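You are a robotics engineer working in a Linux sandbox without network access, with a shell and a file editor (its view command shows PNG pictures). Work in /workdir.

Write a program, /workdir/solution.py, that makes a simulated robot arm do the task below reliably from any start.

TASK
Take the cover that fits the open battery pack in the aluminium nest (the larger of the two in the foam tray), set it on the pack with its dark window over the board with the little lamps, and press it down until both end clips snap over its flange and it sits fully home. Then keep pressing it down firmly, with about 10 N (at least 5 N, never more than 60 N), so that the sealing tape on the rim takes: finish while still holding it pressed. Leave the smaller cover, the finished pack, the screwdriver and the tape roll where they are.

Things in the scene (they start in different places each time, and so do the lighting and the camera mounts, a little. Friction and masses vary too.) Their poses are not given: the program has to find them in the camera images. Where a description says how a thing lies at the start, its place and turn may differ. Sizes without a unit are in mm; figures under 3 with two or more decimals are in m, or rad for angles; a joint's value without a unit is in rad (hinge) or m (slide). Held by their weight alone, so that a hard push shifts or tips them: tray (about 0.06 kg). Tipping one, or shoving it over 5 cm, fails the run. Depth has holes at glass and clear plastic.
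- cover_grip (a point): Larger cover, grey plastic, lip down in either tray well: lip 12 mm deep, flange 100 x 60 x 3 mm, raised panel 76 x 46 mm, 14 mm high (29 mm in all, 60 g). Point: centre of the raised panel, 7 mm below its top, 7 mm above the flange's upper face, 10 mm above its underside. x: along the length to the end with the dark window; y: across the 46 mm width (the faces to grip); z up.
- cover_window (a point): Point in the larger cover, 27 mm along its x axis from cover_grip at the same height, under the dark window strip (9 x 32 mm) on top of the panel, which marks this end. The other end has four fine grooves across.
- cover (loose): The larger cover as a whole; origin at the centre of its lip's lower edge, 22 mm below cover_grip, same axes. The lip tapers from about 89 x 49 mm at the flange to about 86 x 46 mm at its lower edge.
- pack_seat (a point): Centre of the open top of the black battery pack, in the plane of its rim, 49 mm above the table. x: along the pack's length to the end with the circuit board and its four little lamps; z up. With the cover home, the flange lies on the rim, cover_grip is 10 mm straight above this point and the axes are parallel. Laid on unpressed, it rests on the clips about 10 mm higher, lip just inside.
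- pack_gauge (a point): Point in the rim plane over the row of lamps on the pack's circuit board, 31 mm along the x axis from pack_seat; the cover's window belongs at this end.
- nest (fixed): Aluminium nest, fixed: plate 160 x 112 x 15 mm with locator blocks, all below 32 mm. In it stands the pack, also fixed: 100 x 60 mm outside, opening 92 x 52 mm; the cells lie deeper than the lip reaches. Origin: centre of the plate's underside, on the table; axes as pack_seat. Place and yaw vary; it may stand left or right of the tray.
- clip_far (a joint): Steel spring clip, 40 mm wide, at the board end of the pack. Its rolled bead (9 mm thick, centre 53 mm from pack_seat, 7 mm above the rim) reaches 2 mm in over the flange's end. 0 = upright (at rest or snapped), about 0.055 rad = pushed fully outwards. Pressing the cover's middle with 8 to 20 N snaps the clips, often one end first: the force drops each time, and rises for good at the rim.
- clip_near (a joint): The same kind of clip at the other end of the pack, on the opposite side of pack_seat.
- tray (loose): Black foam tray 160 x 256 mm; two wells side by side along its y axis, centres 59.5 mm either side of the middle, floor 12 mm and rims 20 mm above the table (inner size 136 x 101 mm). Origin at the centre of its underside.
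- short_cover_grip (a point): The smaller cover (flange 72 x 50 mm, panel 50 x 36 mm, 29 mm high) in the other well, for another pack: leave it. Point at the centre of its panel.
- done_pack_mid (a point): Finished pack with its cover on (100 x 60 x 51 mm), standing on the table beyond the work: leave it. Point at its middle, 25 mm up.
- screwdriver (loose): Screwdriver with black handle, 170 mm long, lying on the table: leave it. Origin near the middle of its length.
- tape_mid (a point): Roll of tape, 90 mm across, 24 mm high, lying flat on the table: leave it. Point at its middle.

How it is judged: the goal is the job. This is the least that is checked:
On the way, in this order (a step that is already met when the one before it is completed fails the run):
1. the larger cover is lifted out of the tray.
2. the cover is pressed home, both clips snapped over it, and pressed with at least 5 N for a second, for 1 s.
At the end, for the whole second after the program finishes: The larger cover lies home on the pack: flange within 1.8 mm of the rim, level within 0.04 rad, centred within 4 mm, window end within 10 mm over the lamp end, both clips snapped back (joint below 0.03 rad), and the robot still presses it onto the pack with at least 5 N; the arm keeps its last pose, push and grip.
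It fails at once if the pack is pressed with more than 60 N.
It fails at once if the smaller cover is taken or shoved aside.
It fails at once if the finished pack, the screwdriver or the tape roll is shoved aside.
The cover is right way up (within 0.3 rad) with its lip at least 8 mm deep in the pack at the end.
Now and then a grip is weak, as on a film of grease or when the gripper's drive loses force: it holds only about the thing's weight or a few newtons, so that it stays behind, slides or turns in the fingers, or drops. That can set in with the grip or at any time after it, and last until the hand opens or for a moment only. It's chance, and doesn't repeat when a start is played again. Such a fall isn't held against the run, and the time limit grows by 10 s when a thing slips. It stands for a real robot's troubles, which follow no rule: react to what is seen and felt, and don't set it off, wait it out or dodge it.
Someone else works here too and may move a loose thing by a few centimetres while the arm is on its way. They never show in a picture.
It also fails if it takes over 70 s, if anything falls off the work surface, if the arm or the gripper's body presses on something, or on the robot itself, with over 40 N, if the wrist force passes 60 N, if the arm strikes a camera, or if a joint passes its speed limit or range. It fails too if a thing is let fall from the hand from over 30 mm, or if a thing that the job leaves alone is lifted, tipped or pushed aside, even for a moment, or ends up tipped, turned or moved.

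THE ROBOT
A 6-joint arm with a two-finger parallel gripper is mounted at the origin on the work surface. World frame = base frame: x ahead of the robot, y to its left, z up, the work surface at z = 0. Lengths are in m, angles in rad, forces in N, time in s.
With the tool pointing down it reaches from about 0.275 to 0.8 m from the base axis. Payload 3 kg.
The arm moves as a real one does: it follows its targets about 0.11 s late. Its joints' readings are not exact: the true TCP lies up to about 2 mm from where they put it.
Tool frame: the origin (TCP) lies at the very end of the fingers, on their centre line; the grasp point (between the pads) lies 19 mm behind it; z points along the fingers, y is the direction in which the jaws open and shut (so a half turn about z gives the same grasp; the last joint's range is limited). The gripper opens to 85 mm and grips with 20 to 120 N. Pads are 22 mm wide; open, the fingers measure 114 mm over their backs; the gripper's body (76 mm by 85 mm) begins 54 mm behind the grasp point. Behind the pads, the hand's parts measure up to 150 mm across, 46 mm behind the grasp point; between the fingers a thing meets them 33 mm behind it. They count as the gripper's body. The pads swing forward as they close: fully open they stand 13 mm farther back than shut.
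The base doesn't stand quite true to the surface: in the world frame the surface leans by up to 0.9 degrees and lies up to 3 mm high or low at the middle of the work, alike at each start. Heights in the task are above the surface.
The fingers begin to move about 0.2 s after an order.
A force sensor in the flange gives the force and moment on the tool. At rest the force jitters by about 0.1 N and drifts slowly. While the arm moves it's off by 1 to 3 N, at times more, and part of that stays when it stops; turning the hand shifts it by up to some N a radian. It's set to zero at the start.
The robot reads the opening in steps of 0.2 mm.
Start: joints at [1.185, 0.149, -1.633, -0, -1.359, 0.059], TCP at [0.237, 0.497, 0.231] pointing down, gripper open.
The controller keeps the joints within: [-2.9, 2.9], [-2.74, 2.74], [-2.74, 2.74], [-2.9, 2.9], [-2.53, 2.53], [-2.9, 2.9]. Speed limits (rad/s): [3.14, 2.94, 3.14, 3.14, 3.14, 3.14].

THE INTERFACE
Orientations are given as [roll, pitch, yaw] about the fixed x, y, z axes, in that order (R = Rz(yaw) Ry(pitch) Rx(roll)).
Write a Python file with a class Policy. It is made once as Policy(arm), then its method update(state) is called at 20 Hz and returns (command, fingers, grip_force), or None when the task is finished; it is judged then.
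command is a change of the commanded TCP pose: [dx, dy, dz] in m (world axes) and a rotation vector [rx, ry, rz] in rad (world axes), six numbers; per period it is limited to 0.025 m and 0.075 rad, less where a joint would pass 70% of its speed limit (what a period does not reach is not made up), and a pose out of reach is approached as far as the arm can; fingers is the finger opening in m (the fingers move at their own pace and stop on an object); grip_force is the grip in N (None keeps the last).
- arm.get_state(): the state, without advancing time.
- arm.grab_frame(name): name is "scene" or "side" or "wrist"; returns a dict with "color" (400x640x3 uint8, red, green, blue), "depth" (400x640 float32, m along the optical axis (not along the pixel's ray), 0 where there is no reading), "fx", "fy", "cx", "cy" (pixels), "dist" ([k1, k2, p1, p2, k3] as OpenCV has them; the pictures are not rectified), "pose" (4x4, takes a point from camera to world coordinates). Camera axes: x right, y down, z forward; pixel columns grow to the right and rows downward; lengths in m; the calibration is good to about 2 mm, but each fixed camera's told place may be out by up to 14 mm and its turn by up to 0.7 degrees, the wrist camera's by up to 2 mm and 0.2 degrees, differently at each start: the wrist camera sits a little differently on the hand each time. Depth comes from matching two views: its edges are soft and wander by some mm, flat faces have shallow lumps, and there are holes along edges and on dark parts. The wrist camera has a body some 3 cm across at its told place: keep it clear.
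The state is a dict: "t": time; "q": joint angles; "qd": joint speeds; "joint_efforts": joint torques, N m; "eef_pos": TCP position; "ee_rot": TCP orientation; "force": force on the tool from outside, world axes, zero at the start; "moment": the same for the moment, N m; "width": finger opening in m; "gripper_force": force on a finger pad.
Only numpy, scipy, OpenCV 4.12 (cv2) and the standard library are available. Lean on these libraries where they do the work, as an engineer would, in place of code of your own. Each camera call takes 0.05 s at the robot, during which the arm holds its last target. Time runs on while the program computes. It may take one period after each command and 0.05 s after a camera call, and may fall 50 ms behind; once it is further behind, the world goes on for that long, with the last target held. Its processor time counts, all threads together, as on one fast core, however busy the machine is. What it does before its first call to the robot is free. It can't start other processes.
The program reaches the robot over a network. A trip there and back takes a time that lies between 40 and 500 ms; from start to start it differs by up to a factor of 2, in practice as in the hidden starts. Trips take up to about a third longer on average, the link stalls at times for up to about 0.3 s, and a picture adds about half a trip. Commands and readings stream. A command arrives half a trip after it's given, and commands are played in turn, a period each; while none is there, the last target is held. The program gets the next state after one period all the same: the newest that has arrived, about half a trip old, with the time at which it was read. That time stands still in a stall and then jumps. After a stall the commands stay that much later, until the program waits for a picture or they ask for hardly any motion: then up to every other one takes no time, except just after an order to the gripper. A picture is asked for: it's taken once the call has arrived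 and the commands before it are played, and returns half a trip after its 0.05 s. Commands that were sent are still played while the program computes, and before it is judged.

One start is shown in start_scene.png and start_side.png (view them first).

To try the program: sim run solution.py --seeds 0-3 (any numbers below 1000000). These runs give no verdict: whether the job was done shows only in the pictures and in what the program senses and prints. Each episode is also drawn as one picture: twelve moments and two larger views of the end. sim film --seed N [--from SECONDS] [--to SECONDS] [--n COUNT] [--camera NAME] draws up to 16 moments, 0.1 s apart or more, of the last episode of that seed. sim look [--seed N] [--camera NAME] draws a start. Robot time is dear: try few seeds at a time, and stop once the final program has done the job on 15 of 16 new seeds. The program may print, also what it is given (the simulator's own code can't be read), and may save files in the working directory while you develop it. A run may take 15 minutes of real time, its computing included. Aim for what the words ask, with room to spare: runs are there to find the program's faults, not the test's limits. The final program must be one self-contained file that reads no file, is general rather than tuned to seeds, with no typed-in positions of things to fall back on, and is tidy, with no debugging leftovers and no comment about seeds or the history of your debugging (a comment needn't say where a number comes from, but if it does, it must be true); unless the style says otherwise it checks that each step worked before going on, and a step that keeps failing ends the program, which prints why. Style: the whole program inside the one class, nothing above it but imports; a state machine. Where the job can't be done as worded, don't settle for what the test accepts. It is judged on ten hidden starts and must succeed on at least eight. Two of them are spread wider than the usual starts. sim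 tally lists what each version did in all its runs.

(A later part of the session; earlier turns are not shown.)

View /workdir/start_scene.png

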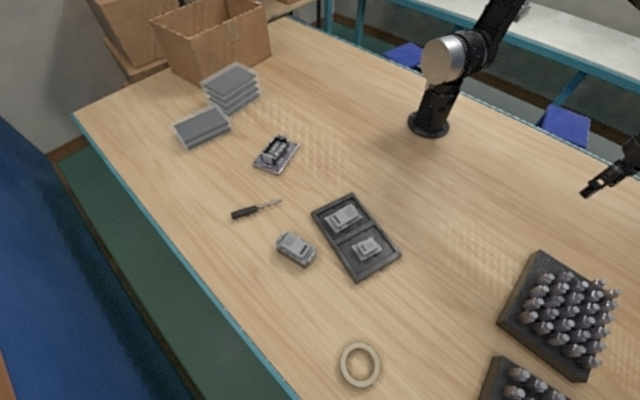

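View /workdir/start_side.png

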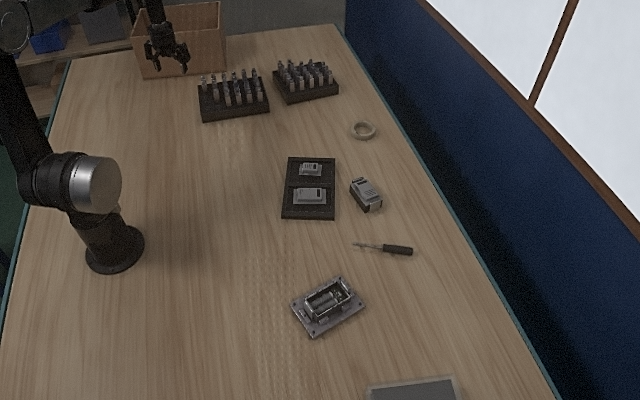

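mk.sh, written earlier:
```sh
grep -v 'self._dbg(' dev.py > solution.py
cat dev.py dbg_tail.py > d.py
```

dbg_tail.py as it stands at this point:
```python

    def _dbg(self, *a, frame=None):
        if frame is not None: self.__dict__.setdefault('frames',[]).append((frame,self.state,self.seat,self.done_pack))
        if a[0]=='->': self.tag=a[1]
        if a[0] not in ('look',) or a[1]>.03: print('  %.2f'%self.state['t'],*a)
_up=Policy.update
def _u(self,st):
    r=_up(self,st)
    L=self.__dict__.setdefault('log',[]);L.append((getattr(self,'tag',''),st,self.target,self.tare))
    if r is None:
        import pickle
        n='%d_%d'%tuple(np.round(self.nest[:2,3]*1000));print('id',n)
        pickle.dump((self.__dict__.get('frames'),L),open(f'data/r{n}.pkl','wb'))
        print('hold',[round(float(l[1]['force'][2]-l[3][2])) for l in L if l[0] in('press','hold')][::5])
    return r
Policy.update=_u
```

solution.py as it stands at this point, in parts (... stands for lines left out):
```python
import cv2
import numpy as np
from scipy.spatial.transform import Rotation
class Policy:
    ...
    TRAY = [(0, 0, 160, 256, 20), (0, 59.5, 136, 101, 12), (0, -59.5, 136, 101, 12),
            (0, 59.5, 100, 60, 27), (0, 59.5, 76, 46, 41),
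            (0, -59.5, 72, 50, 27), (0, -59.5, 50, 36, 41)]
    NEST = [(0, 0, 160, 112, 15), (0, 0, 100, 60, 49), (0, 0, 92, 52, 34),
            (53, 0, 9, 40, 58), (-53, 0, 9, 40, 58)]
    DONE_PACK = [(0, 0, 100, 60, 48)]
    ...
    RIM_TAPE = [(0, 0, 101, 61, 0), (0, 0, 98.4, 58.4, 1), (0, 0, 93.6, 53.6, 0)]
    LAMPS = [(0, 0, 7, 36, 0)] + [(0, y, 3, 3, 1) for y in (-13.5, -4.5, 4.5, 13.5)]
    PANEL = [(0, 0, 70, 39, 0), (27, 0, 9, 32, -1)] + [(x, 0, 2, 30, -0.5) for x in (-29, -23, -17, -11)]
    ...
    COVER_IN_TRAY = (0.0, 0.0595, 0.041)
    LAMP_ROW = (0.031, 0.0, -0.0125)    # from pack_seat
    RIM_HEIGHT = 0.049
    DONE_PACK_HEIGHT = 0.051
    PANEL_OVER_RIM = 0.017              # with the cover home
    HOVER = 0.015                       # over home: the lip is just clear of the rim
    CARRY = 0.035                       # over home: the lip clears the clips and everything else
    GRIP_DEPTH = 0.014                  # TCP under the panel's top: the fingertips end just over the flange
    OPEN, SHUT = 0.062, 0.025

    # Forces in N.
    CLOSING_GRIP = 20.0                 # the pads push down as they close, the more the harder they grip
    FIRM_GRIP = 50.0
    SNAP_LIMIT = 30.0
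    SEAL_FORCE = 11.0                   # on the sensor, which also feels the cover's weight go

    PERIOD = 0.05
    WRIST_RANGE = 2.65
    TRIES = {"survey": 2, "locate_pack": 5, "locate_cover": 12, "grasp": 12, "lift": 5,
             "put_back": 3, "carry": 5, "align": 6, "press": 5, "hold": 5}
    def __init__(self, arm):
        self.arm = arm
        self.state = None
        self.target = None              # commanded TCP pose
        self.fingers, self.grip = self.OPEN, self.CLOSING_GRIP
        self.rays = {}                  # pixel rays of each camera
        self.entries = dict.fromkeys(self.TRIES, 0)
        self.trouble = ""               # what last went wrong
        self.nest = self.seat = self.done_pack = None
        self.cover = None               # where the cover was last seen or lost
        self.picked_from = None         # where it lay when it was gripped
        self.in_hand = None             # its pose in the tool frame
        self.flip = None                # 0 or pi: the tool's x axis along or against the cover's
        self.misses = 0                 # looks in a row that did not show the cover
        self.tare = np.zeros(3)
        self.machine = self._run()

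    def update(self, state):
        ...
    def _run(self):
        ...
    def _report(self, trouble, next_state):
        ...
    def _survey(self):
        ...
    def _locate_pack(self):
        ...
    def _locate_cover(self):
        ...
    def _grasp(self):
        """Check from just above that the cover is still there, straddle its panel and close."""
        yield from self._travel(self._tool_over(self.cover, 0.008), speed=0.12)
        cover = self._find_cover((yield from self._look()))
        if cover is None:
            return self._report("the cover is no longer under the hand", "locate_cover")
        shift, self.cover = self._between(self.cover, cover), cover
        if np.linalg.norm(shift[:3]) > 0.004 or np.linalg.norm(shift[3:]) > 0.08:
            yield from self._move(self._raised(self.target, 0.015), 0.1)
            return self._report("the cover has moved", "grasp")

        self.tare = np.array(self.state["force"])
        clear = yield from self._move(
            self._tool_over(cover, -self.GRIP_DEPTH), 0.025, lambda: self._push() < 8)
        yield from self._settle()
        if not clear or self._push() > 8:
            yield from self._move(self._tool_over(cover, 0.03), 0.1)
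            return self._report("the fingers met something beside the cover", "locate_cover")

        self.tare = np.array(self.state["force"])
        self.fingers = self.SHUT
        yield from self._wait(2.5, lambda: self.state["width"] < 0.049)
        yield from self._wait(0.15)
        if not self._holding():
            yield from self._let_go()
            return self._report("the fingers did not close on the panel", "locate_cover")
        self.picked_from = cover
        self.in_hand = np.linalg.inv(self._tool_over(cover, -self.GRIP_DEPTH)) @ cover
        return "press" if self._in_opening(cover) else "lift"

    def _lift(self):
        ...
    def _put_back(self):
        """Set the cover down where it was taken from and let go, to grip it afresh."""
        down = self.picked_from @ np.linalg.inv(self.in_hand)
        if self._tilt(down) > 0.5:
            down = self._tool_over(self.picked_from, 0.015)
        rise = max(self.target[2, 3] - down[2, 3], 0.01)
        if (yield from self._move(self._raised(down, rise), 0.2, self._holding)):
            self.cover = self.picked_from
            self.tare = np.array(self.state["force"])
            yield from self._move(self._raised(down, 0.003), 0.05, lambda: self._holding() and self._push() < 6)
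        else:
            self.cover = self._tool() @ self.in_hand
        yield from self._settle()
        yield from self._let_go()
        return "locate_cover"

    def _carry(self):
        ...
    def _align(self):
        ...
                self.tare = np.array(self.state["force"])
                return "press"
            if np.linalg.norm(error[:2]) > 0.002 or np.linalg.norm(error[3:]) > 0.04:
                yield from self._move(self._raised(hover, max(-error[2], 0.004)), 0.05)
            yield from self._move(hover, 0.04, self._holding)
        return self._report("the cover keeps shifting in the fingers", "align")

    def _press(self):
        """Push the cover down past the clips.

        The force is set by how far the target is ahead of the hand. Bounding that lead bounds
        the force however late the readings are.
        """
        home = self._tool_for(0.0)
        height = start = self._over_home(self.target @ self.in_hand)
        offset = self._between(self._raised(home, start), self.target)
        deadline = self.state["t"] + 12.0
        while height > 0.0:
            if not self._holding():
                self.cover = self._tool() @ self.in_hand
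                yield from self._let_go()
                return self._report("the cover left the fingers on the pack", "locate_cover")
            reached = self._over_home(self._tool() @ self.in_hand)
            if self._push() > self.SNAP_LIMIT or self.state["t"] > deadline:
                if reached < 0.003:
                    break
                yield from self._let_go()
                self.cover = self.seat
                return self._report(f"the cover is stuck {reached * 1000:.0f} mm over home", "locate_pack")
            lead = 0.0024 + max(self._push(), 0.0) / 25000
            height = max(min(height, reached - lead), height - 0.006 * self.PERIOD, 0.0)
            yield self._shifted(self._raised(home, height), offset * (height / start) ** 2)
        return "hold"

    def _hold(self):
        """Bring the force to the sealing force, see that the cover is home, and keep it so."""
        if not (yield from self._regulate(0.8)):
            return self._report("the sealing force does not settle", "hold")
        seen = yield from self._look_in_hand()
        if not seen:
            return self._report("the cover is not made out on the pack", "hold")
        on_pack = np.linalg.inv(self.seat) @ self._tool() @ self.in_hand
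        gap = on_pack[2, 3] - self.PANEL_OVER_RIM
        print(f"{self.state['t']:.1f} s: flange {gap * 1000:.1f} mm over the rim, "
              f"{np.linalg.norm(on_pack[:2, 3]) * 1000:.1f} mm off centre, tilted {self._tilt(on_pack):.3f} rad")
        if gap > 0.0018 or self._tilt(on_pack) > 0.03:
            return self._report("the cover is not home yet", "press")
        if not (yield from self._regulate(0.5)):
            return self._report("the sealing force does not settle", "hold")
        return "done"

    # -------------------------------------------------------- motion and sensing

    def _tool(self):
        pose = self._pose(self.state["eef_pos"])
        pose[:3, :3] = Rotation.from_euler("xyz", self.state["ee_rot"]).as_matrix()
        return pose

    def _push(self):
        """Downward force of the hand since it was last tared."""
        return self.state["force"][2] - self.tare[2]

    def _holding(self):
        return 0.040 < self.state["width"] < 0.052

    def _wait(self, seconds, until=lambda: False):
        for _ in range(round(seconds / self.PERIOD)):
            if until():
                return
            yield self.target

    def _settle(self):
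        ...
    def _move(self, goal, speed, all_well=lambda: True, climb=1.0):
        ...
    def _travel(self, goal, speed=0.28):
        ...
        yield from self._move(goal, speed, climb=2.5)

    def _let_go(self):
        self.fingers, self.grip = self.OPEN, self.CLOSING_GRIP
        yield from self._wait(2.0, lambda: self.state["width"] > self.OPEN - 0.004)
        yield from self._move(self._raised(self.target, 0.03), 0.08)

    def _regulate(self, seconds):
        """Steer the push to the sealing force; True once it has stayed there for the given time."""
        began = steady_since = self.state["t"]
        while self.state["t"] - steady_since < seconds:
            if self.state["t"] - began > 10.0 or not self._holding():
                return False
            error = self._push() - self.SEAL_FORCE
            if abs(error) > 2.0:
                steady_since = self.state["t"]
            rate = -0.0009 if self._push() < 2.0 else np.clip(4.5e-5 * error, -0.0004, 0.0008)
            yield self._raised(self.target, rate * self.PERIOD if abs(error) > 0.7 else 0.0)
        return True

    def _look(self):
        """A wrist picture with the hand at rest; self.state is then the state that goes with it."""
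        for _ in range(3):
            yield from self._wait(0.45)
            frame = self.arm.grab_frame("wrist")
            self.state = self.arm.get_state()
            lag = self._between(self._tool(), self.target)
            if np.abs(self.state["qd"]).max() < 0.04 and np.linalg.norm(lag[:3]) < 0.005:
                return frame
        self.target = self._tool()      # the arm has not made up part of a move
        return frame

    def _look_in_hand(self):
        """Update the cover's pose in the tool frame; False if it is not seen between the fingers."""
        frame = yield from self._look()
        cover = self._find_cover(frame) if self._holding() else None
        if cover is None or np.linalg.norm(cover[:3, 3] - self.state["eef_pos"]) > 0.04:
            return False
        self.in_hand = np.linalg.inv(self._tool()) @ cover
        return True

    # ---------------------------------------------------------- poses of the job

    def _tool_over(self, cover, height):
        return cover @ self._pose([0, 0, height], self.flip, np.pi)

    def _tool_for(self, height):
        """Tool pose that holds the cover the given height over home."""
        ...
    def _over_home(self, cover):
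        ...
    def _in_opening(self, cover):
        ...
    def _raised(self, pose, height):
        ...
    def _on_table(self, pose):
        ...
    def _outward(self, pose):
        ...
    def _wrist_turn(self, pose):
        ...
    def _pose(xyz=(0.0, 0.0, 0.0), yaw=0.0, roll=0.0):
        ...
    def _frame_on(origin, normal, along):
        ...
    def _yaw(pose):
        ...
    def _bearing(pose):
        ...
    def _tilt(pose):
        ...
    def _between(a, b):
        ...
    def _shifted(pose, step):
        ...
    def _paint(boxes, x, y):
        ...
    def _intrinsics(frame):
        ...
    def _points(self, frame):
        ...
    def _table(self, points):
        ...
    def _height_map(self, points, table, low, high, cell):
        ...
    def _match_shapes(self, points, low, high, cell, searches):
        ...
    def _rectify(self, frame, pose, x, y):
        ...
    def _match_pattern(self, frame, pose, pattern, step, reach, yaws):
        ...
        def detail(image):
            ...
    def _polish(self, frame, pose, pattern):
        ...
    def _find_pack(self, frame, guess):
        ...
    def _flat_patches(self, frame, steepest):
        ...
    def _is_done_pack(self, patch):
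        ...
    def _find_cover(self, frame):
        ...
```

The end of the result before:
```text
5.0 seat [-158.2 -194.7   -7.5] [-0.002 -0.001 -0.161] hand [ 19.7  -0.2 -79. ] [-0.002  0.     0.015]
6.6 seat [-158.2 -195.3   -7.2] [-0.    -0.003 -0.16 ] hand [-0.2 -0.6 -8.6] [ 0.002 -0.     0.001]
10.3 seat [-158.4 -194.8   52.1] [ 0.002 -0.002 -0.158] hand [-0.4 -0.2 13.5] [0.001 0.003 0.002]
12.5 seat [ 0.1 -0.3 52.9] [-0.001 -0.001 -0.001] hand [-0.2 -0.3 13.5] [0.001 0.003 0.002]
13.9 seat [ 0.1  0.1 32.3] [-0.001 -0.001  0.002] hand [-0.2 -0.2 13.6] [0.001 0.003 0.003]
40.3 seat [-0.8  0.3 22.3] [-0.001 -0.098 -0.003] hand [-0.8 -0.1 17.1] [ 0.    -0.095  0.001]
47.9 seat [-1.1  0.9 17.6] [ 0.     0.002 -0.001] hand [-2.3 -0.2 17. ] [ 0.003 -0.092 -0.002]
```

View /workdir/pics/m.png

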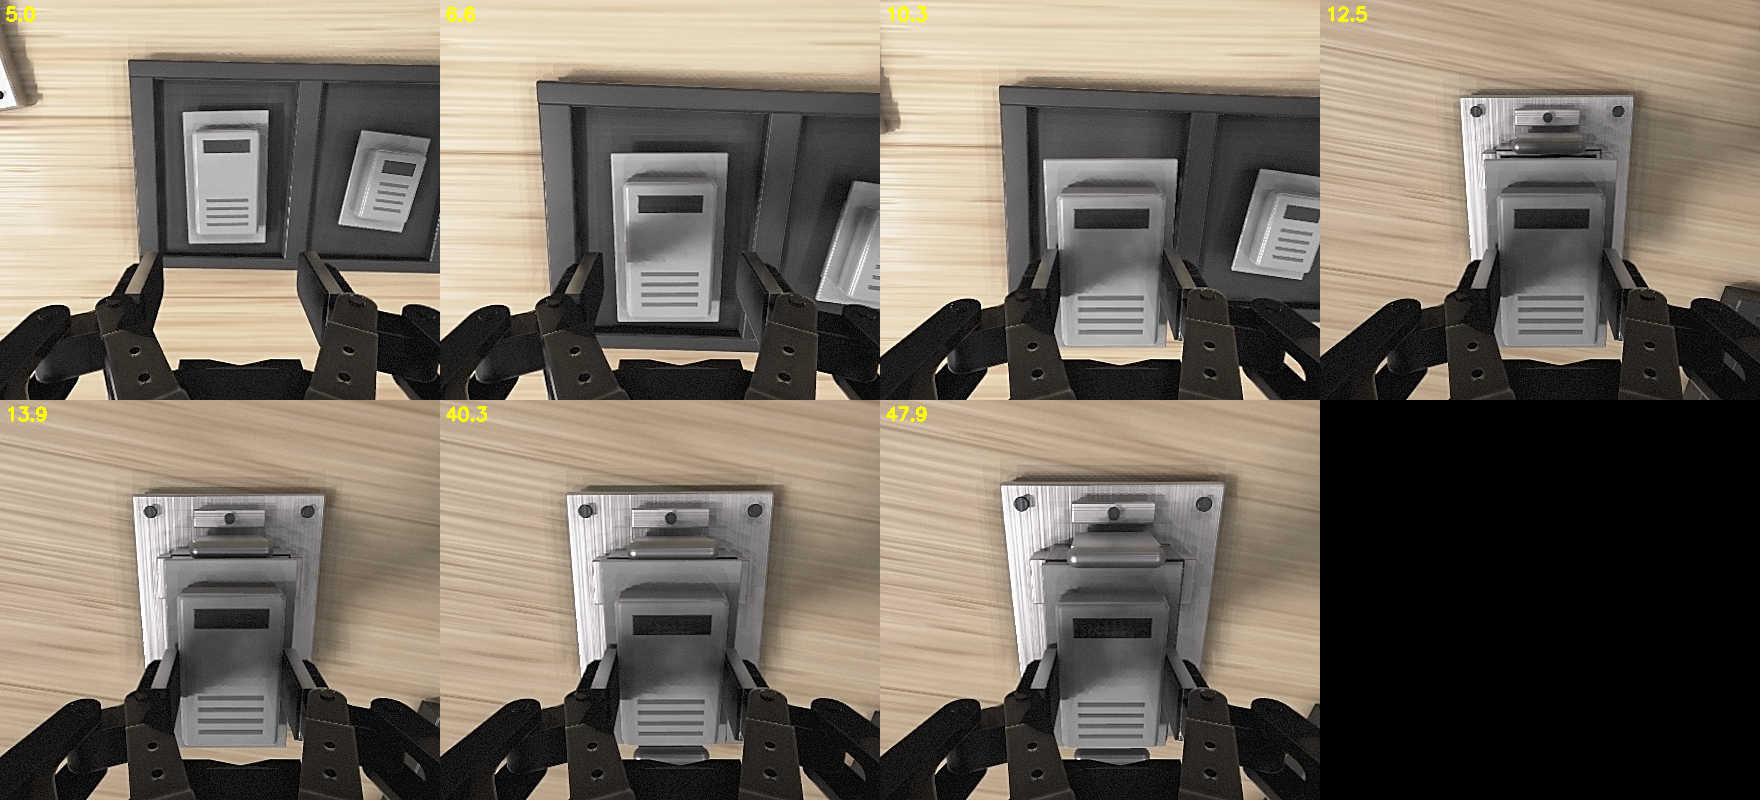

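```bash
cd /workdir; python3 - <<'E'
s=open('dev.py').read()
def rep(a,b):
    global s
    assert s.count(a)==1,a
    s=s.replace(a,b)
def block(a,b,new):
    global s
    i=s.index(a);j=s.index(b,i);s=s[:i]+new+s[j:]
rep("GRIP_DEPTH = 0.014 ","GRIP_DEPTH = 0.015 ")
block("    CLOSING_GRIP = 20.0","    PERIOD =",'''    LIGHT_GRIP, FIRM_GRIP, HARD_GRIP = 20.0, 45.0, 70.0
    THRUST_PER_GRIP = 0.5               # the pads swing forward as they squeeze, and so push down
    SNAP_LIMIT = 27.0
    SEAL_FORCE = 10.6                   # 10 N and the cover's weight, which the sensor no longer carries

''')
s=s.replace("CLOSING_GRIP","LIGHT_GRIP")
rep('''        if self.state["gripper_force"] < self.LIGHT_GRIP / 2:
''','''        if self._grip_is_weak():
''')
rep('''        down = self.picked_from @ np.linalg.inv(self.in_hand)
''','''        self.grip = self.LIGHT_GRIP
        down = self.picked_from @ np.linalg.inv(self.in_hand)
''')
rep('''        self.tare = np.array(self.state["force"])
        clear = yield from self._move(
            self._tool_over(cover, -self.GRIP_DEPTH), 0.025, lambda: self._push() < 8)
''','''        on_pack = self._in_opening(cover)
        level = self._frame_on(cover[:3, 3], self.seat[:3, 2], cover[:3, 0])
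        gripping = self._tool_over(level if on_pack else cover, -self.GRIP_DEPTH)
        self.tare = np.array(self.state["force"])
        clear = yield from self._move(gripping, 0.025, lambda: self._push() < 8)
''')
rep('''np.linalg.inv(self._tool_over(cover, -self.GRIP_DEPTH)) @ cover
        return "press" if self._in_opening(cover) else "lift"''','''np.linalg.inv(gripping) @ cover
        return "press" if on_pack else "lift"''')
block("    def _press(self):","    # ----",'''    def _press(self):
        """Push the cover straight down past the clips.

        The force follows from how far the target is ahead of the hand. Beyond a safe lead the
        target only creeps, which bounds the force even when the readings come late.
        """
        deadline = self.state["t"] + 12.0
        while (left := self._over_home(self.target @ self.in_hand)) > 0.0001:
            if not self._holding():
                self.cover = self._tool() @ self.in_hand
                yield from self._let_go()
                return self._report("the cover left the fingers on the pack", "locate_cover")
            if self._grip_is_weak():
                self.grip = self.LIGHT_GRIP     # no jolt should the grip come back
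            reached = self._over_home(self._tool() @ self.in_hand)
            if self._push() > self.SNAP_LIMIT or self.state["t"] > deadline:
                if reached < 0.003:
                    break
                self.cover = self._tool() @ self.in_hand
                yield from self._let_go()
                return self._report(f"the cover is stuck {reached * 1000:.0f} mm over home", "locate_pack")
            room = 0.0022 + max(self._push(), 0.0) / 30000 - (reached - left)
            yield self._raised(self.target, -min(np.clip(room, 0.0005 * self.PERIOD, 0.006 * self.PERIOD), left))
        return "hold"

    def _hold(self):
        """Bring the push to the sealing force, see that the cover is home, and keep it pressed."""
        yield from self._regulate(0.3)
        if not (yield from self._look_in_hand()):
            if self._holding():
                return self._report("the cover is not made out on the pack", "hold")
            self.cover = self._tool() @ self.in_hand
            yield from self._let_go()
            return self._report("the cover left the fingers on the pack", "locate_cover")
        on_pack = np.linalg.inv(self.seat) @ self._tool() @ self.in_hand
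        gap = on_pack[2, 3] - self.PANEL_OVER_RIM
        print(f"{self.state['t']:.1f} s: flange {gap * 1000:.1f} mm over the rim, "
              f"{np.linalg.norm(on_pack[:2, 3]) * 1000:.1f} mm off centre, tilted {self._tilt(on_pack):.3f} rad")
        if gap > 0.0018 or self._tilt(on_pack) > 0.03:
            return self._report("the cover is not home yet", "press")
        checked = self._tool()
        if not (yield from self._regulate(1.2)):
            return self._report("the sealing force does not settle", "hold")
        if abs(self._tool()[2, 3] - checked[2, 3]) > 0.001:
            return self._report("the hand has sunk since the cover was checked", "hold")
        return "done"

''')
block("    def _regulate(self","    def _look(self",'''    def _regulate(self, seconds):
        """Bring the push to the sealing force; True once it has stayed there for the given time.

        The arm's joints stick, so it adds force in jumps and hardly takes any back. It is only
        ever moved down; the fine adjustment is made with the grip, through the pads' thrust.
        """
        began = steady_since = self.state["t"]
        next_trim, hardest = began + 0.5, self.HARD_GRIP
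        while (now := self.state["t"]) - steady_since < seconds or now < next_trim:
            if now - began > 12.0 or not self._holding():
                return False
            excess, sink = self._push() - self.SEAL_FORCE, 0.0
            may_trim = now >= next_trim
            if may_trim and self._grip_is_weak():
                self.grip = hardest = self.LIGHT_GRIP
            if self._push() < 2.5:
                sink = 0.0009
            elif excess < -1.5 and self.grip >= hardest:
                sink = 0.0005 if may_trim else 0.0
            elif abs(excess) > 1.5 and may_trim:
                grip = np.clip(self.grip - excess / self.THRUST_PER_GRIP, self.LIGHT_GRIP, hardest)
                if grip != self.grip:
                    self.grip, next_trim = grip, now + 1.1
            if excess < -2.5 or (excess > 2.5 and self.grip > self.LIGHT_GRIP):
                steady_since = now
            yield self._raised(self.target, -sink * self.PERIOD)
        return True

''')
rep('''    def _wait(self,''','''    def _grip_is_weak(self):
        return self.state["gripper_force"] < 0.7 * self.grip

    def _wait(self,''')
rep('''        self.in_hand = np.linalg.inv(self._tool()) @ cover
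        return True
''','''        self.in_hand = np.linalg.inv(self._tool()) @ cover
        if np.linalg.norm(cover[:2, 3] - self.seat[:2, 3]) < 0.02:
            # The rim's height is taken afresh from the same picture, so that depth errors cancel.
            table = self._table(self._points(frame).reshape(-1, 3))
            change = self.RIM_HEIGHT - (self.seat[:3, 3] - table[:3, 3]) @ table[:3, 2]
            self._dbg("relevel", round(change, 4))
            if abs(change) < 0.003:
                self.seat = self._raised(self.seat, change)
        return True
''')
open('dev.py','w').write(s)
t=open('dbg_tail.py').read()
t=t.replace("if a[0] not in ('look',) or a[1]>.03:","if a[0] in ('nest','pack','lamps','cover','align','look','seat'):\n            if a[0]=='look' and a[1]>.03 or a[0]=='cover' and a[2]<.75 or a[0]=='pack' and a[1]<.6 or a[0]=='nest' and a[1]<.75 or a[0]=='lamps' and max(a[1])<.8 or a[0]=='seat': print('  %.2f'%self.state['t'],*a)\n        elif a[0]=='->': self.__dict__.setdefault('seq',[]).append('%s %.1f'%(a[1],self.state['t']))\n        else:")
t=t.replace("print('id',n)","print('id',n,self.seq)").replace("[round(float(l[1]['force'][2]-l[3][2])) for l in L if l[0] in('press','hold')][::5]","' '.join(['%.0f/%.0f'%(l[1]['force'][2]-l[3][2],l[1]['gripper_force']) for l in L if l[0] in('press','hold')][::6])")
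open('dbg_tail.py','w').write(t)
E
sh mk.sh; sim run d.py --seeds 2-5
```

```text
seed 2: ran (25.23 s, 1.29 s of it while the program computed)
  peaks (forces smoothed over 0.04 s; joint_speed as a share of its limit): {'wrist_N': 11.69, 'joint_speed': 0.34}
  printed:
      0.00 survey [0.97 0.89 0.9 ] [array([0.535, 0.235]), array([ 0.485, -0.11 ]), array([ 0.775, -0.01 ])]
      3.52 seat [ 0.4969 -0.1134  0.0481] -0.332
      11.27 slip [-0.0002 -0.0003  0.0009  0.0005 -0.002  -0.    ] 52.47535228729248
      14.18 relevel 0.0002
      15.53 relevel 0.0001
      22.55 relevel 0.0001
    22.6 s: flange 0.3 mm over the rim, 0.5 mm off centre, tilted 0.000 rad
    23.8 s: the cover is home and pressed with 10.9 N
    id 497_-114 ['survey 0.0', 'locate_pack 0.0', 'locate_cover 3.5', 'grasp 6.0', 'lift 9.6', 'carry 11.3', 'align 13.4', 'press 15.5', 'hold 18.8']
    hold -1/53 0/53 -0/53 -0/53 -1/53 2/53 7/53 8/54 3/53 3/53 -4/52 -3/52 -1/52 3/53 8/60 8/60 8/60 8/60 11/66 11/66 11/66 11/66 11/66 11/66 11/66 11/66
seed 3: ran (24.17 s, 1.34 s of it while the program computed)
  peaks (forces smoothed over 0.04 s; joint_speed as a share of its limit): {'wrist_N': 10.17, 'joint_speed': 0.28}
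  printed:
      0.00 survey [0.95 0.9  0.92] [array([ 0.6  , -0.285]), array([0.445, 0.24 ]), array([ 0.77, -0.  ])]
      2.38 seat [0.4489 0.2377 0.0503] 0.061
      10.58 slip [-0.0003 -0.0004  0.0009 -0.0018 -0.0036 -0.0039] 51.006009578704834
      14.46 relevel 0.0003
      15.80 relevel 0.0001
      21.54 relevel 0.0001
    21.5 s: flange 0.4 mm over the rim, 0.7 mm off centre, tilted 0.001 rad
    22.7 s: the cover is home and pressed with 10.7 N
    id 449_236 ['survey 0.0', 'locate_pack 0.0', 'locate_cover 2.4', 'grasp 5.4', 'lift 9.0', 'carry 10.6', 'align 13.7', 'press 15.8', 'hold 19.1']
    hold -1/51 1/51 -0/51 -1/51 0/51 6/52 9/52 9/52 3/51 2/51 -4/51 -1/51 0/51 9/61 10/61 10/61 10/61 10/61 10/61 10/61 11/61 10/61
seed 4: ran (26.1 s, 1.46 s of it while the program computed)
  peaks (forces smoothed over 0.04 s; joint_speed as a share of its limit): {'wrist_N': 10.98, 'joint_speed': 0.35}
  printed:
      0.00 survey [0.93 0.85 0.9 ] [array([0.635, 0.18 ]), array([ 0.555, -0.26 ]), array([ 0.775, -0.055])]
      3.97 seat [ 0.5688 -0.2521  0.0467] -0.337
      12.07 slip [-0.0002 -0.0006  0.0011  0.0006 -0.0029 -0.0013] 52.71611273288727
      15.67 relevel 0.0002
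      17.07 relevel 0.0
      23.43 relevel 0.0
    23.4 s: flange 0.2 mm over the rim, 0.2 mm off centre, tilted 0.001 rad
    24.6 s: the cover is home and pressed with 11.8 N
    id 569_-252 ['survey 0.0', 'locate_pack 0.0', 'locate_cover 4.0', 'grasp 6.7', 'lift 10.3', 'carry 12.1', 'align 14.9', 'press 17.1', 'hold 20.7']
    hold -0/53 0/53 -0/53 -0/53 -0/53 3/53 7/54 9/54 7/54 2/53 2/53 -4/52 -1/53 0/53 2/53 12/61 12/61 12/61 12/61 12/61 12/61 12/61 12/61 12/61
seed 5: ran (25.85 s, 1.51 s of it while the program computed)
  peaks (forces smoothed over 0.04 s; joint_speed as a share of its limit): {'wrist_N': 9.21, 'joint_speed': 0.28}
  printed:
      0.00 survey [0.92 0.91 0.92] [array([ 0.575, -0.155]), array([0.45 , 0.245]), array([ 0.775, -0.02 ])]
      2.68 seat [0.4539 0.249  0.0507] -0.176
      11.08 slip [ 0.0002 -0.0001  0.0011  0.0025 -0.0025 -0.0002] 52.48221516609192
      14.41 relevel 0.0
      15.77 relevel -0.0001
      23.20 relevel -0.0
    23.2 s: flange -0.1 mm over the rim, 0.8 mm off centre, tilted 0.002 rad
    24.4 s: the cover is home and pressed with 10.4 N
    id 454_249 ['survey 0.0', 'locate_pack 0.0', 'locate_cover 2.7', 'grasp 5.3', 'lift 9.4', 'carry 11.1', 'align 13.7', 'press 15.8', 'hold 19.0']
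    hold -0/53 -1/53 0/53 1/53 1/53 3/53 7/53 7/53 3/53 3/53 -3/52 -2/52 -1/52 0/52 2/53 8/60 8/60 8/60 8/60 11/65 10/65 10/65 11/65 11/65 11/65 11/65 10/65
seed 2 drawn, picture: /workdir/pics/film_15_2.png
seed 3 drawn, picture: /workdir/pics/film_15_3.png
seed 4 drawn, picture: /workdir/pics/film_15_4.png
seed 5 drawn, picture: /workdir/pics/film_15_5.png
4 run
```

```bash
cd /workdir; sim run d.py --seeds 10-21 | grep -v -e relevel -e drawn -e printed
```

```text
seed 10: ran (37.28 s, 2.27 s of it while the program computed)
  peaks (forces smoothed over 0.04 s; joint_speed as a share of its limit): {'wrist_N': 10.08, 'joint_speed': 0.39}
      0.01 survey [0.94 0.86 0.9 ] [array([0.625, 0.195]), array([ 0.485, -0.3  ]), array([ 0.75 , -0.015])]
      3.85 seat [ 0.4907 -0.3029  0.0476] -0.282
      12.03 slip [-0.     -0.0018  0.0007  0.0003 -0.0016  0.0005] 14.393628984689713
    12.0 s: the grip is weak
      21.30 slip [-0.     -0.0018  0.0009  0.0006 -0.0022 -0.0012] 52.54876434803009
    33.7 s: flange 0.0 mm over the rim, 0.5 mm off centre, tilted 0.000 rad
    35.9 s: the cover is home and pressed with 9.7 N
    id 491_-302 ['survey 0.0', 'locate_pack 0.0', 'locate_cover 3.9', 'grasp 6.8', 'lift 10.4', 'put_back 12.0', 'locate_cover 14.9', 'grasp 16.1', 'lift 19.6', 'carry 21.3', 'align 24.4', 'press 26.5', 'hold 29.8']
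    hold -0/53 -0/53 0/53 -0/53 0/53 6/53 10/54 10/54 3/53 3/53 -3/52 -1/52 0/52 1/53 7/63 7/63 7/63 7/63 9/69 9/69 9/69 9/69 9/69 9/69 9/69 9/69 10/70 10/70 10/70 10/70
seed 11: ran (37.03 s, 1.97 s of it while the program computed)
  peaks (forces smoothed over 0.04 s; joint_speed as a share of its limit): {'wrist_N': 11.85, 'joint_speed': 0.34}
      0.00 survey [0.94 0.86 0.9 ] [array([0.39, 0.3 ]), array([ 0.585, -0.27 ]), array([ 0.72 , -0.015])]
      4.14 seat [ 0.5958 -0.2538  0.0484] -0.378
      12.79 slip [-0.0002 -0.0001  0.001   0.0018 -0.003   0.0011] 52.47736930847168
    24.8 s: flange -0.0 mm over the rim, 0.8 mm off centre, tilted 0.001 rad
    35.6 s: the cover is home and pressed with 13.0 N
    id 595_-252 ['survey 0.0', 'locate_pack 0.0', 'locate_cover 4.1', 'grasp 7.4', 'lift 11.1', 'carry 12.8', 'align 16.3', 'press 18.4', 'hold 21.8']
    hold -0/53 0/53 0/53 0/53 0/53 2/53 7/53 9/53 7/53 4/53 2/53 -3/52 -1/52 -0/52 0/52 3/53 13/62 13/62 13/62 13/62 13/62 13/62 13/62 13/62 13/62 13/62 13/62 13/62 13/62 13/62 13/62 13/62 13/62 13/62 13/62 13/62 13/62 13/62 13/62 13/62 13/62 13/62 13/62 13/62 13/62 13/62 13/62 13/62 13/62 13/62 13/62 13/62 13/62 13/62 13/62
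seed 12: ran (25.81 s, 1.81 s of it while the program computed)
  peaks (forces smoothed over 0.04 s; joint_speed as a share of its limit): {'wrist_N': 11.07, 'joint_speed': 0.38}
      0.00 survey [0.93 0.89 0.92] [array([ 0.44, -0.23]), array([0.4  , 0.275]), array([ 0.78, -0.02])]
      3.12 seat [0.4037 0.2724 0.0516] -0.262
      11.74 slip [-0.0001 -0.0008  0.0009  0.0014 -0.0018  0.0026] 52.0040237903595
    23.1 s: flange 0.2 mm over the rim, 0.8 mm off centre, tilted 0.000 rad
    24.4 s: the cover is home and pressed with 10.6 N
    id 402_273 ['survey 0.0', 'locate_pack 0.0', 'locate_cover 3.1', 'grasp 6.3', 'lift 10.1', 'carry 11.7', 'align 14.7', 'press 16.9', 'hold 20.4']
    hold -0/52 -0/52 -0/52 -0/52 -0/52 3/52 8/53 9/53 4/53 2/52 -1/52 -3/52 -2/52 -1/52 3/52 11/61 11/61 11/61 11/61 11/61 11/61 11/61 11/61
seed 13: ran (31.96 s, 2.19 s of it while the program computed)
  peaks (forces smoothed over 0.04 s; joint_speed as a share of its limit): {'wrist_N': 11.21, 'joint_speed': 0.27}
      0.01 survey [0.94 0.9  0.92] [array([ 0.575, -0.135]), array([0.545, 0.175]), array([0.77, 0.03])]
      3.02 seat [0.5537 0.1712 0.0516] -0.192
      10.34 slip [ 0.0001  0.0005  0.0009 -0.0009 -0.0019  0.0015] 52.124109864234924
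    29.3 s: flange 0.1 mm over the rim, 0.6 mm off centre, tilted 0.001 rad
    30.6 s: the cover is home and pressed with 13.6 N
    id 553_171 ['survey 0.0', 'locate_pack 0.0', 'locate_cover 3.0', 'grasp 5.2', 'lift 8.7', 'carry 10.3', 'align 12.5', 'press 14.6', 'hold 17.8']
    hold 1/52 1/52 1/52 1/52 1/52 7/53 10/53 6/53 4/52 -0/52 -1/52 1/52 1/52 6/61 6/61 13/62 13/62 13/62 13/62 13/62 13/62 13/62 13/62 13/62 14/62 14/62 14/62 13/62 13/62 14/62 14/62 13/62 14/62 13/62 13/62 13/62 14/62 13/62 13/62 14/62 14/62 14/62 13/62 14/62 14/62 14/62 14/62 14/62 13/62 13/62 13/62 13/62
seed 14: ran (25.33 s, 2.12 s of it while the program computed)
  peaks (forces smoothed over 0.04 s; joint_speed as a share of its limit): {'wrist_N': 9.78, 'joint_speed': 0.24}
      0.00 survey [0.95 0.93 0.91] [array([ 0.525, -0.13 ]), array([0.615, 0.255]), array([0.725, 0.015])]
      2.70 seat [0.6186 0.2427 0.0522] 0.287
      10.66 slip [-0.0001 -0.0002  0.001  -0.0007 -0.004   0.0047] 52.08354949951172
    22.2 s: flange -0.1 mm over the rim, 0.8 mm off centre, tilted 0.001 rad
    23.9 s: the cover is home and pressed with 9.6 N
    id 619_243 ['survey 0.0', 'locate_pack 0.0', 'locate_cover 2.7', 'grasp 5.2', 'lift 9.0', 'carry 10.7', 'align 13.3', 'press 15.4', 'hold 19.1']
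    hold 0/52 -0/52 -0/52 -0/52 0/52 1/52 6/53 9/53 8/53 2/52 2/52 -4/52 -2/52 -1/52 -1/52 1/52 4/53 9/63 9/63 9/63 9/63 9/63 9/64 10/64 10/64 9/64
seed 15: ran (25.97 s, 1.77 s of it while the program computed)
  peaks (forces smoothed over 0.04 s; joint_speed as a share of its limit): {'wrist_N': 10.77, 'joint_speed': 0.37}
      0.00 survey [0.92 0.85 0.91] [array([0.465, 0.125]), array([ 0.48, -0.23]), array([ 0.72 , -0.045])]
      3.96 seat [ 0.4951 -0.2205  0.0496] -0.367
      11.92 slip [-0.0002 -0.0024  0.0009 -0.0003 -0.003   0.0017] 51.957791447639465
    22.9 s: flange 0.1 mm over the rim, 0.5 mm off centre, tilted 0.002 rad
    24.5 s: the cover is home and pressed with 10.6 N
    id 494_-220 ['survey 0.0', 'locate_pack 0.0', 'locate_cover 4.0', 'grasp 6.5', 'lift 10.2', 'carry 11.9', 'align 14.2', 'press 16.3', 'hold 20.1']
    hold 1/52 0/52 0/52 -0/52 0/52 2/52 7/53 10/53 11/53 4/52 4/52 -1/52 -3/52 -0/52 1/52 5/52 8/62 8/62 8/62 8/62 8/62 8/62 11/65 10/65 10/65
seed 16: ran (33.01 s, 2.35 s of it while the program computed)
  peaks (forces smoothed over 0.04 s; joint_speed as a share of its limit): {'wrist_N': 8.62, 'joint_speed': 0.49}
      0.01 survey [0.94 0.91 0.91] [array([ 0.635, -0.085]), array([0.59 , 0.195]), array([0.77, 0.01])]
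      2.56 seat [0.5868 0.1824 0.0536] -0.126
      9.70 slip [ 0.0001 -0.0009  0.0008  0.0003 -0.0016 -0.0016] 29.77559119462967
    9.7 s: the grip is weak
      18.70 slip [-0.0001 -0.0011  0.0011 -0.0004 -0.0011  0.0026] 51.62011384963989
    30.4 s: flange -0.3 mm over the rim, 0.8 mm off centre, tilted 0.001 rad
    31.6 s: the cover is home and pressed with 10.1 N
    id 586_181 ['survey 0.0', 'locate_pack 0.0', 'locate_cover 2.6', 'grasp 4.8', 'lift 8.1', 'put_back 9.7', 'locate_cover 12.4', 'grasp 13.7', 'lift 17.1', 'carry 18.7', 'align 20.6', 'press 22.8', 'hold 26.0']
    hold 0/52 0/52 1/52 1/52 2/52 7/52 9/53 10/53 5/52 -0/52 -3/51 -2/51 -1/51 0/52 1/52 3/52 8/62 8/62 8/62 10/66 10/66 10/66 10/66 10/66 10/66 10/66 10/66 10/66
seed 17: ran (31.07 s, 2.03 s of it while the program computed)
  peaks (forces smoothed over 0.04 s; joint_speed as a share of its limit): {'wrist_N': 9.57, 'joint_speed': 0.32}
      0.00 survey [0.91 0.88 0.91] [array([0.53 , 0.115]), array([ 0.615, -0.215]), array([ 0.765, -0.075])]
      3.96 seat [ 0.6051 -0.2193  0.0514] -0.111
    10.9 s: the cover slipped out while it was lifted
      17.62 slip [ 0.0001 -0.0008  0.001  -0.0009 -0.0019 -0.0008] 51.662617921829224
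    28.4 s: flange -0.2 mm over the rim, 0.5 mm off centre, tilted 0.001 rad
    29.6 s: the cover is home and pressed with 9.7 N
    id 603_-219 ['survey 0.0', 'locate_pack 0.0', 'locate_cover 4.0', 'grasp 5.9', 'lift 9.6', 'locate_cover 10.9', 'grasp 12.2', 'lift 16.0', 'carry 17.6', 'align 19.3', 'press 21.5', 'hold 24.9']
    hold 1/52 -0/52 -0/52 1/52 1/52 1/52 7/52 9/53 8/53 5/52 3/52 -3/51 -1/51 -1/52 -1/52 -0/52 2/52 9/62 9/62 9/62 9/62 9/62 9/62 10/62 9/62 9/62
seed 18: ran (23.42 s, 1.43 s of it while the program computed)
  peaks (forces smoothed over 0.04 s; joint_speed as a share of its limit): {'wrist_N': 8.8, 'joint_speed': 0.37}
      0.00 survey [0.9  0.92 0.91] [array([ 0.5 , -0.07]), array([0.595, 0.28 ]), array([ 0.72, -0.02])]
      2.92 seat [0.5971 0.2724 0.0529] -0.338
      10.17 slip [ 0.     -0.0006  0.0009  0.0005 -0.0037  0.0029] 51.8747878074646
    20.3 s: flange -0.0 mm over the rim, 0.8 mm off centre, tilted 0.001 rad
    22.0 s: the cover is home and pressed with 9.4 N
    id 597_272 ['survey 0.0', 'locate_pack 0.0', 'locate_cover 2.9', 'grasp 4.9', 'lift 8.5', 'carry 10.2', 'align 11.9', 'press 14.0', 'hold 17.6']
    hold 0/52 -0/52 -1/52 0/52 0/52 5/52 9/53 9/53 7/53 3/52 3/52 -5/51 -2/52 -1/52 0/52 4/62 9/63 8/63 8/63 9/63 9/63 10/66 9/65 10/65 10/65
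seed 19: ran (23.41 s, 1.25 s of it while the program computed)
  peaks (forces smoothed over 0.04 s; joint_speed as a share of its limit): {'wrist_N': 10.13, 'joint_speed': 0.48}
      0.01 survey [0.95 0.92 0.93] [array([ 0.595, -0.125]), array([0.49, 0.29]), array([ 0.765, -0.005])]
      2.88 seat [0.5041 0.2842 0.0508] -0.358
      10.46 slip [-0.0002 -0.0016  0.0009 -0.0021 -0.0024  0.0016] 52.385205030441284
    20.4 s: flange 0.2 mm over the rim, 0.4 mm off centre, tilted 0.001 rad
    22.0 s: the cover is home and pressed with 9.9 N
    id 504_284 ['survey 0.0', 'locate_pack 0.0', 'locate_cover 2.9', 'grasp 5.1', 'lift 8.9', 'carry 10.5', 'align 12.5', 'press 14.5', 'hold 17.8']
    hold -0/52 -0/52 -0/52 -0/52 -0/52 5/53 9/53 9/53 3/53 3/53 -4/52 -2/52 -1/52 1/53 8/62 8/62 8/62 9/62 9/62 8/62 9/62 10/65 10/65 10/65
seed 20: ran (22.93 s, 1.1 s of it while the program computed)
  peaks (forces smoothed over 0.04 s; joint_speed as a share of its limit): {'wrist_N': 9.16, 'joint_speed': 0.4}
      0.00 survey [0.95 0.88 0.92] [array([ 0.54, -0.15]), array([0.46 , 0.155]), array([ 0.71, -0.03])]
      2.58 seat [0.4616 0.1632 0.0518] 0.016
      9.97 slip [-0.0002 -0.0006  0.001  -0.0002 -0.0026 -0.0052] 52.01437711715698
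    20.3 s: flange -0.1 mm over the rim, 0.6 mm off centre, tilted 0.000 rad
    21.5 s: the cover is home and pressed with 9.7 N
    id 460_163 ['survey 0.0', 'locate_pack 0.0', 'locate_cover 2.6', 'grasp 4.8', 'lift 8.3', 'carry 10.0', 'align 12.0', 'press 14.0', 'hold 17.1']
    hold 0/52 0/52 0/52 0/52 1/52 5/53 9/53 5/53 3/52 1/52 -5/52 -3/52 -2/52 -1/52 0/52 10/61 10/61 10/61 9/61 10/61 9/61 10/61 9/61 10/61
seed 21: ran (24.95 s, 1.38 s of it while the program computed)
  peaks (forces smoothed over 0.04 s; joint_speed as a share of its limit): {'wrist_N': 23.79, 'joint_speed': 0.36}
      0.01 survey [0.92 0.88 0.91] [array([0.55 , 0.185]), array([ 0.475, -0.15 ]), array([0.695, 0.04 ])]
      3.41 seat [ 0.4815 -0.1403  0.0497] -0.333
      10.31 slip [-0.0004 -0.0004  0.0009 -0.0011 -0.003  -0.0049] 52.179720997810364
    17.8 s: flange 5.2 mm over the rim, 0.4 mm off centre, tilted 0.106 rad
    17.8 s: the cover is not home yet
    22.3 s: flange 0.0 mm over the rim, 1.1 mm off centre, tilted 0.002 rad
    23.6 s: the cover is home and pressed with 15.5 N
    id 481_-140 ['survey 0.0', 'locate_pack 0.0', 'locate_cover 3.4', 'grasp 5.3', 'lift 8.7', 'carry 10.3', 'align 11.9', 'press 13.9', 'hold 16.7', 'press 17.8', 'hold 18.8']
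    hold -0/11 0/11 1/11 0/11 1/11 2/11 4/12 1/9 2/11 19/12 23/12 24/12 24/12 23/12 1/5 1/11 2/11 2/11 8/15 6/11 7/11 7/11 6/11 6/11 16/12 16/11 16/11 16/11 16/11 16/11
12 run
```

```bash
cd /workdir; python3 - <<'E'
s=open('dev.py').read()
def rep(a,b):
    global s
    assert s.count(a)==1,a
    s=s.replace(a,b)
def block(a,b,new):
    global s
    i=s.index(a);j=s.index(b,i);s=s[:i]+new+s[j:]
block("    def _regulate(self","    def _look(self",'''    def _regulate(self, seconds):
        """Build the push up to the sealing force; True once it has stayed up for the given time.

        Friction locks the arm and the gripper, so force is easily added but hardly taken back,
        and the arm adds it in jumps. So the arm makes contact, and the grip, through the pads'
        thrust, adds what it can of the rest.
        """
        began = steady_since = next_step = self.state["t"]
        hardest = self.HARD_GRIP
        while (now := self.state["t"]) - steady_since < seconds:
            if now - began > 12.0 or not self._holding():
                return False
            lacking, sink = self.SEAL_FORCE - self._push(), 0.0
            if lacking > 2.0:
                steady_since = now
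                if self._push() < 2.5:
                    sink, next_step = 0.0009, now + 0.4
                elif now >= next_step:
                    if self._grip_is_weak():
                        self.grip = hardest = self.LIGHT_GRIP
                    if self.grip < hardest:
                        self.grip = min(self.grip + lacking / self.THRUST_PER_GRIP, hardest)
                        next_step = now + 1.1
                    else:
                        sink = 0.0005
            yield self._raised(self.target, -sink * self.PERIOD)
        return True

''')
rep("SNAP_LIMIT = 27.0","SNAP_LIMIT = 32.0")
rep('''        self.grip = self.LIGHT_GRIP
        down =''','''        down =''')
open('dev.py','w').write(s)
E
cat > inj.py <<'E'

_up2=Policy.update
def _i(self,st):
    r=_up2(self,st)
    if r is None: return r
    d=self.__dict__
    if 'inj' not in d and self.seat is not None and self.tag in('carry','align','press'):
        k=int(abs(self.seat[0,3])*1e6)%len(MODES); m=d.setdefault('mode',MODES[k])
        dist=np.linalg.norm(st['eef_pos'][:2]-self.seat[:2,3]); tot=np.linalg.norm(self.picked_from[:2,3]-self.seat[:2,3])
        c=np.linalg.norm(self.target[:2,3]-self.seat[:2,3])
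        if (m=='mid' and c<tot*.55) or (m=='early' and c<tot-.03) or (m=='late' and c<.045) or (m=='over' and self.tag=='align') or (m=='hover' and self.tag=='align' and self._over_home(self.target@self.in_hand)<.017):
            d['inj']=8;print('INJECT',m,st['t'])
    if d.get('inj',0)>0:
        d['inj']-=1; return r[0],.05,r[2]
    return r
Policy.update=_i
E
sh mk.sh; for m in mid:30 early:31 late:32 over:33 hover:34; do (cat d.py; echo "MODES=['${m%:*}']"; cat inj.py) > di_${m%:*}.py; sim run di_${m%:*}.py --seeds ${m#*:} | grep -v -e relevel -e printed -e survey\ \\[ ; done
```

```text
seed 30: ran (42.59 s, 1.85 s of it while the program computed)
  peaks (forces smoothed over 0.04 s; joint_speed as a share of its limit): {'wrist_N': 9.89, 'joint_speed': 0.48}
      3.91 seat [ 0.417  -0.2764  0.0488] 0.071
      11.43 slip [ 0.0001 -0.0007  0.001  -0.0005 -0.003   0.0029] 52.33109414577484
    INJECT mid 12.5
    13.3 s: the cover was dropped on the way
      20.31 slip [-0.0002 -0.0006  0.0005  0.0016 -0.0024  0.0006] 10.582505017518997
    20.3 s: the grip is weak
      29.99 slip [-0.0001 -0.0009  0.001  -0.001  -0.0026 -0.0032] 52.33387649059296
    40.0 s: flange -0.2 mm over the rim, 0.7 mm off centre, tilted 0.001 rad
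    41.2 s: the cover is home and pressed with 9.3 N
    id 416_-277 ['survey 0.0', 'locate_pack 0.0', 'locate_cover 3.9', 'grasp 6.2', 'lift 9.8', 'carry 11.4', 'locate_cover 13.3', 'grasp 14.6', 'lift 18.5', 'put_back 20.3', 'locate_cover 23.3', 'grasp 24.7', 'lift 28.2', 'carry 30.0', 'align 30.8', 'press 32.9', 'hold 35.9']
    hold -0/52 -0/52 -0/52 -0/52 0/52 5/53 9/53 6/53 4/53 0/52 -4/52 -2/52 -1/52 -1/52 2/53 7/53 7/53 7/53 7/53 7/53 10/62 10/62 10/62 9/62 9/62 9/62
seed 30 drawn, picture: /workdir/pics/film_28_30.png
1 run
seed 31: ran (29.67 s, 2.28 s of it while the program computed)
  peaks (forces smoothed over 0.04 s; joint_speed as a share of its limit): {'wrist_N': 6.45, 'joint_speed': 0.42}
      2.91 seat [0.5741 0.2346 0.0503] -0.373
      10.08 slip [ 0.0002  0.0009  0.0004  0.0001 -0.0008 -0.0019] 16.914464235305786
    10.1 s: the grip is weak
      19.15 slip [-0.0001  0.0008  0.0008 -0.0019 -0.0018  0.    ] 52.460689544677734
    INJECT early 19.55
    20.4 s: the cover was dropped on the way
      21.63 cover 0.55 0.21
      21.63 cover 0.35 0.21
      21.63 cover 1.0 0.22
    21.6 s: the cover is not in view
      23.27 cover 0.55 0.19
      23.27 cover 0.35 0.14
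      23.27 cover 1.0 0.06
    23.3 s: the cover is not in view
      24.74 cover 0.55 0.2
      24.74 cover 0.35 0.21
      24.74 cover 1.0 0.19
    24.7 s: the cover is not in view
      26.36 cover 0.55 0.28
      26.36 cover 0.35 0.27
      26.36 cover 1.0 0.28
    26.4 s: the cover is not in view
      28.10 cover 0.55 0.28
      28.10 cover 0.35 0.28
      28.10 cover 1.0 0.27
    28.1 s: the cover is not in view
    28.1 s: the larger cover is nowhere to be seen right way up
    28.1 s: giving up: the larger cover is nowhere to be seen right way up
    id 573_235 ['survey 0.0', 'locate_pack 0.0', 'locate_cover 2.9', 'grasp 5.1', 'lift 8.5', 'put_back 10.1', 'locate_cover 12.8', 'grasp 14.1', 'lift 17.5', 'carry 19.1', 'locate_cover 20.4', 'locate_cover 21.6', 'locate_cover 23.3', 'locate_cover 24.7', 'locate_cover 26.4', 'locate_cover 28.1']
    hold 
seed 31 drawn, picture: /workdir/pics/film_29_31.png
1 run
seed 32: ran (31.01 s, 1.69 s of it while the program computed)
  peaks (forces smoothed over 0.04 s; joint_speed as a share of its limit): {'wrist_N': 10.8, 'joint_speed': 0.3}
      2.48 seat [0.6053 0.2913 0.0527] -0.146
      10.22 slip [-0.0004 -0.0008  0.001  -0.0013 -0.0009  0.0073] 50.64322113990784
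    INJECT late 12.4
    13.6 s: the cover was dropped over the pack
      14.64 cover 0.55 0.1
      14.64 cover 0.35 0.11
      16.98 cover 0.55 0.0
      16.98 cover 0.35 0.14
      20.23 cover 0.55 0.0
      20.23 cover 0.35 0.0
      20.23 slip [-0.0002 -0.0008  0.0009 -0.0023  0.0037  0.0002] 50.74146509170532
    28.4 s: flange -0.0 mm over the rim, 0.4 mm off centre, tilted 0.001 rad
    29.6 s: the cover is home and pressed with 12.7 N
    id 604_291 ['survey 0.0', 'locate_pack 0.0', 'locate_cover 2.5', 'grasp 5.2', 'lift 8.7', 'carry 10.2', 'align 12.9', 'locate_cover 13.6', 'grasp 14.6', 'lift 18.9', 'carry 20.2', 'align 21.8', 'press 23.7', 'hold 25.7']
    hold 0/49 1/49 5/50 6/50 8/50 -0/49 -2/49 -2/49 -0/49 0/49 2/49 4/49 11/50 13/54 13/54 13/54 13/54 12/54 13/54
seed 32 drawn, picture: /workdir/pics/film_30_32.png
1 run
seed 33: ran (38.72 s, 1.54 s of it while the program computed)
  peaks (forces smoothed over 0.04 s; joint_speed as a share of its limit): {'wrist_N': 40.36, 'joint_speed': 0.3}
      2.74 seat [0.5904 0.2231 0.0527] -0.202
      10.89 slip [-0.0001 -0.0007  0.0011 -0.0024 -0.0024  0.0031] 52.06108868122101
    INJECT over 13.8333
    15.8 s: the cover was dropped over the pack
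      30.34 cover 0.55 0.67
    30.3 s: flange 5.4 mm over the rim, 1.5 mm off centre, tilted 0.131 rad
    30.3 s: the cover is not home yet
    31.8 s: the cover is stuck 5 mm over home
      32.98 nest 0.33675771951675415
    33.0 s: the pack's rim and lamps are not made out
      35.35 nest 0.33462655544281006
    35.4 s: the pack's rim and lamps are not made out
      36.36 nest 0.30983421206474304
    36.4 s: the pack's rim and lamps are not made out
      37.36 nest 0.33330658078193665
    37.4 s: the pack's rim and lamps are not made out
    37.4 s: giving up: locate_pack was tried 5 times; last trouble: the pack's rim and lamps are not made out
    id 590_224 ['survey 0.0', 'locate_pack 0.0', 'locate_cover 2.7', 'grasp 5.5', 'lift 9.2', 'carry 10.9', 'align 13.8', 'locate_cover 15.8', 'grasp 16.8', 'press 20.2', 'hold 27.9', 'press 30.3', 'locate_pack 31.8', 'locate_pack 33.0', 'locate_pack 35.4', 'locate_pack 36.4']
    hold 5/24 5/24 6/24 11/24 11/24 11/24 11/24 12/24 12/24 12/24 12/24 12/24 12/24 19/25 19/25 18/25 19/25 19/25 19/25 19/25 19/25 19/25 19/25 19/25 26/26 25/26 25/26 25/26 25/26 25/26 25/26 25/26 25/26 35/27 -2/0 -0/0
seed 33 drawn, picture: /workdir/pics/film_31_33.png
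1 run
seed 34: ran (29.5 s, 1.95 s of it while the program computed)
  peaks (forces smoothed over 0.04 s; joint_speed as a share of its limit): {'wrist_N': 16.42, 'joint_speed': 0.36}
      3.48 seat [ 0.4625 -0.1347  0.0495] 0.121
      10.59 slip [-0.0001 -0.0013  0.001   0.0016 -0.002  -0.0076] 52.20420062541962
    INJECT hover 13.55
    14.3 s: the cover was dropped over the pack
    19.9 s: flange 0.0 mm over the rim, 0.7 mm off centre, tilted 0.002 rad
    25.9 s: the hand has sunk since the cover was checked
    26.9 s: flange 0.0 mm over the rim, 0.7 mm off centre, tilted 0.001 rad
    28.1 s: the cover is home and pressed with 9.0 N
    id 462_-134 ['survey 0.0', 'locate_pack 0.0', 'locate_cover 3.5', 'grasp 5.5', 'lift 9.0', 'carry 10.6', 'align 12.3', 'locate_cover 14.3', 'grasp 15.7', 'press 19.0', 'hold 19.0', 'hold 25.9']
    hold 12/22 12/22 12/22 11/22 12/22 -1/12 -1/10 -0/10 0/10 -0/10 -0/10 1/10 0/10 0/10 1/10 0/10 1/10 -0/10 9/10 9/10 9/10 9/10 9/10 9/10 9/10 9/10 9/10 9/10
seed 34 drawn, picture: /workdir/pics/film_32_34.png
1 run
```

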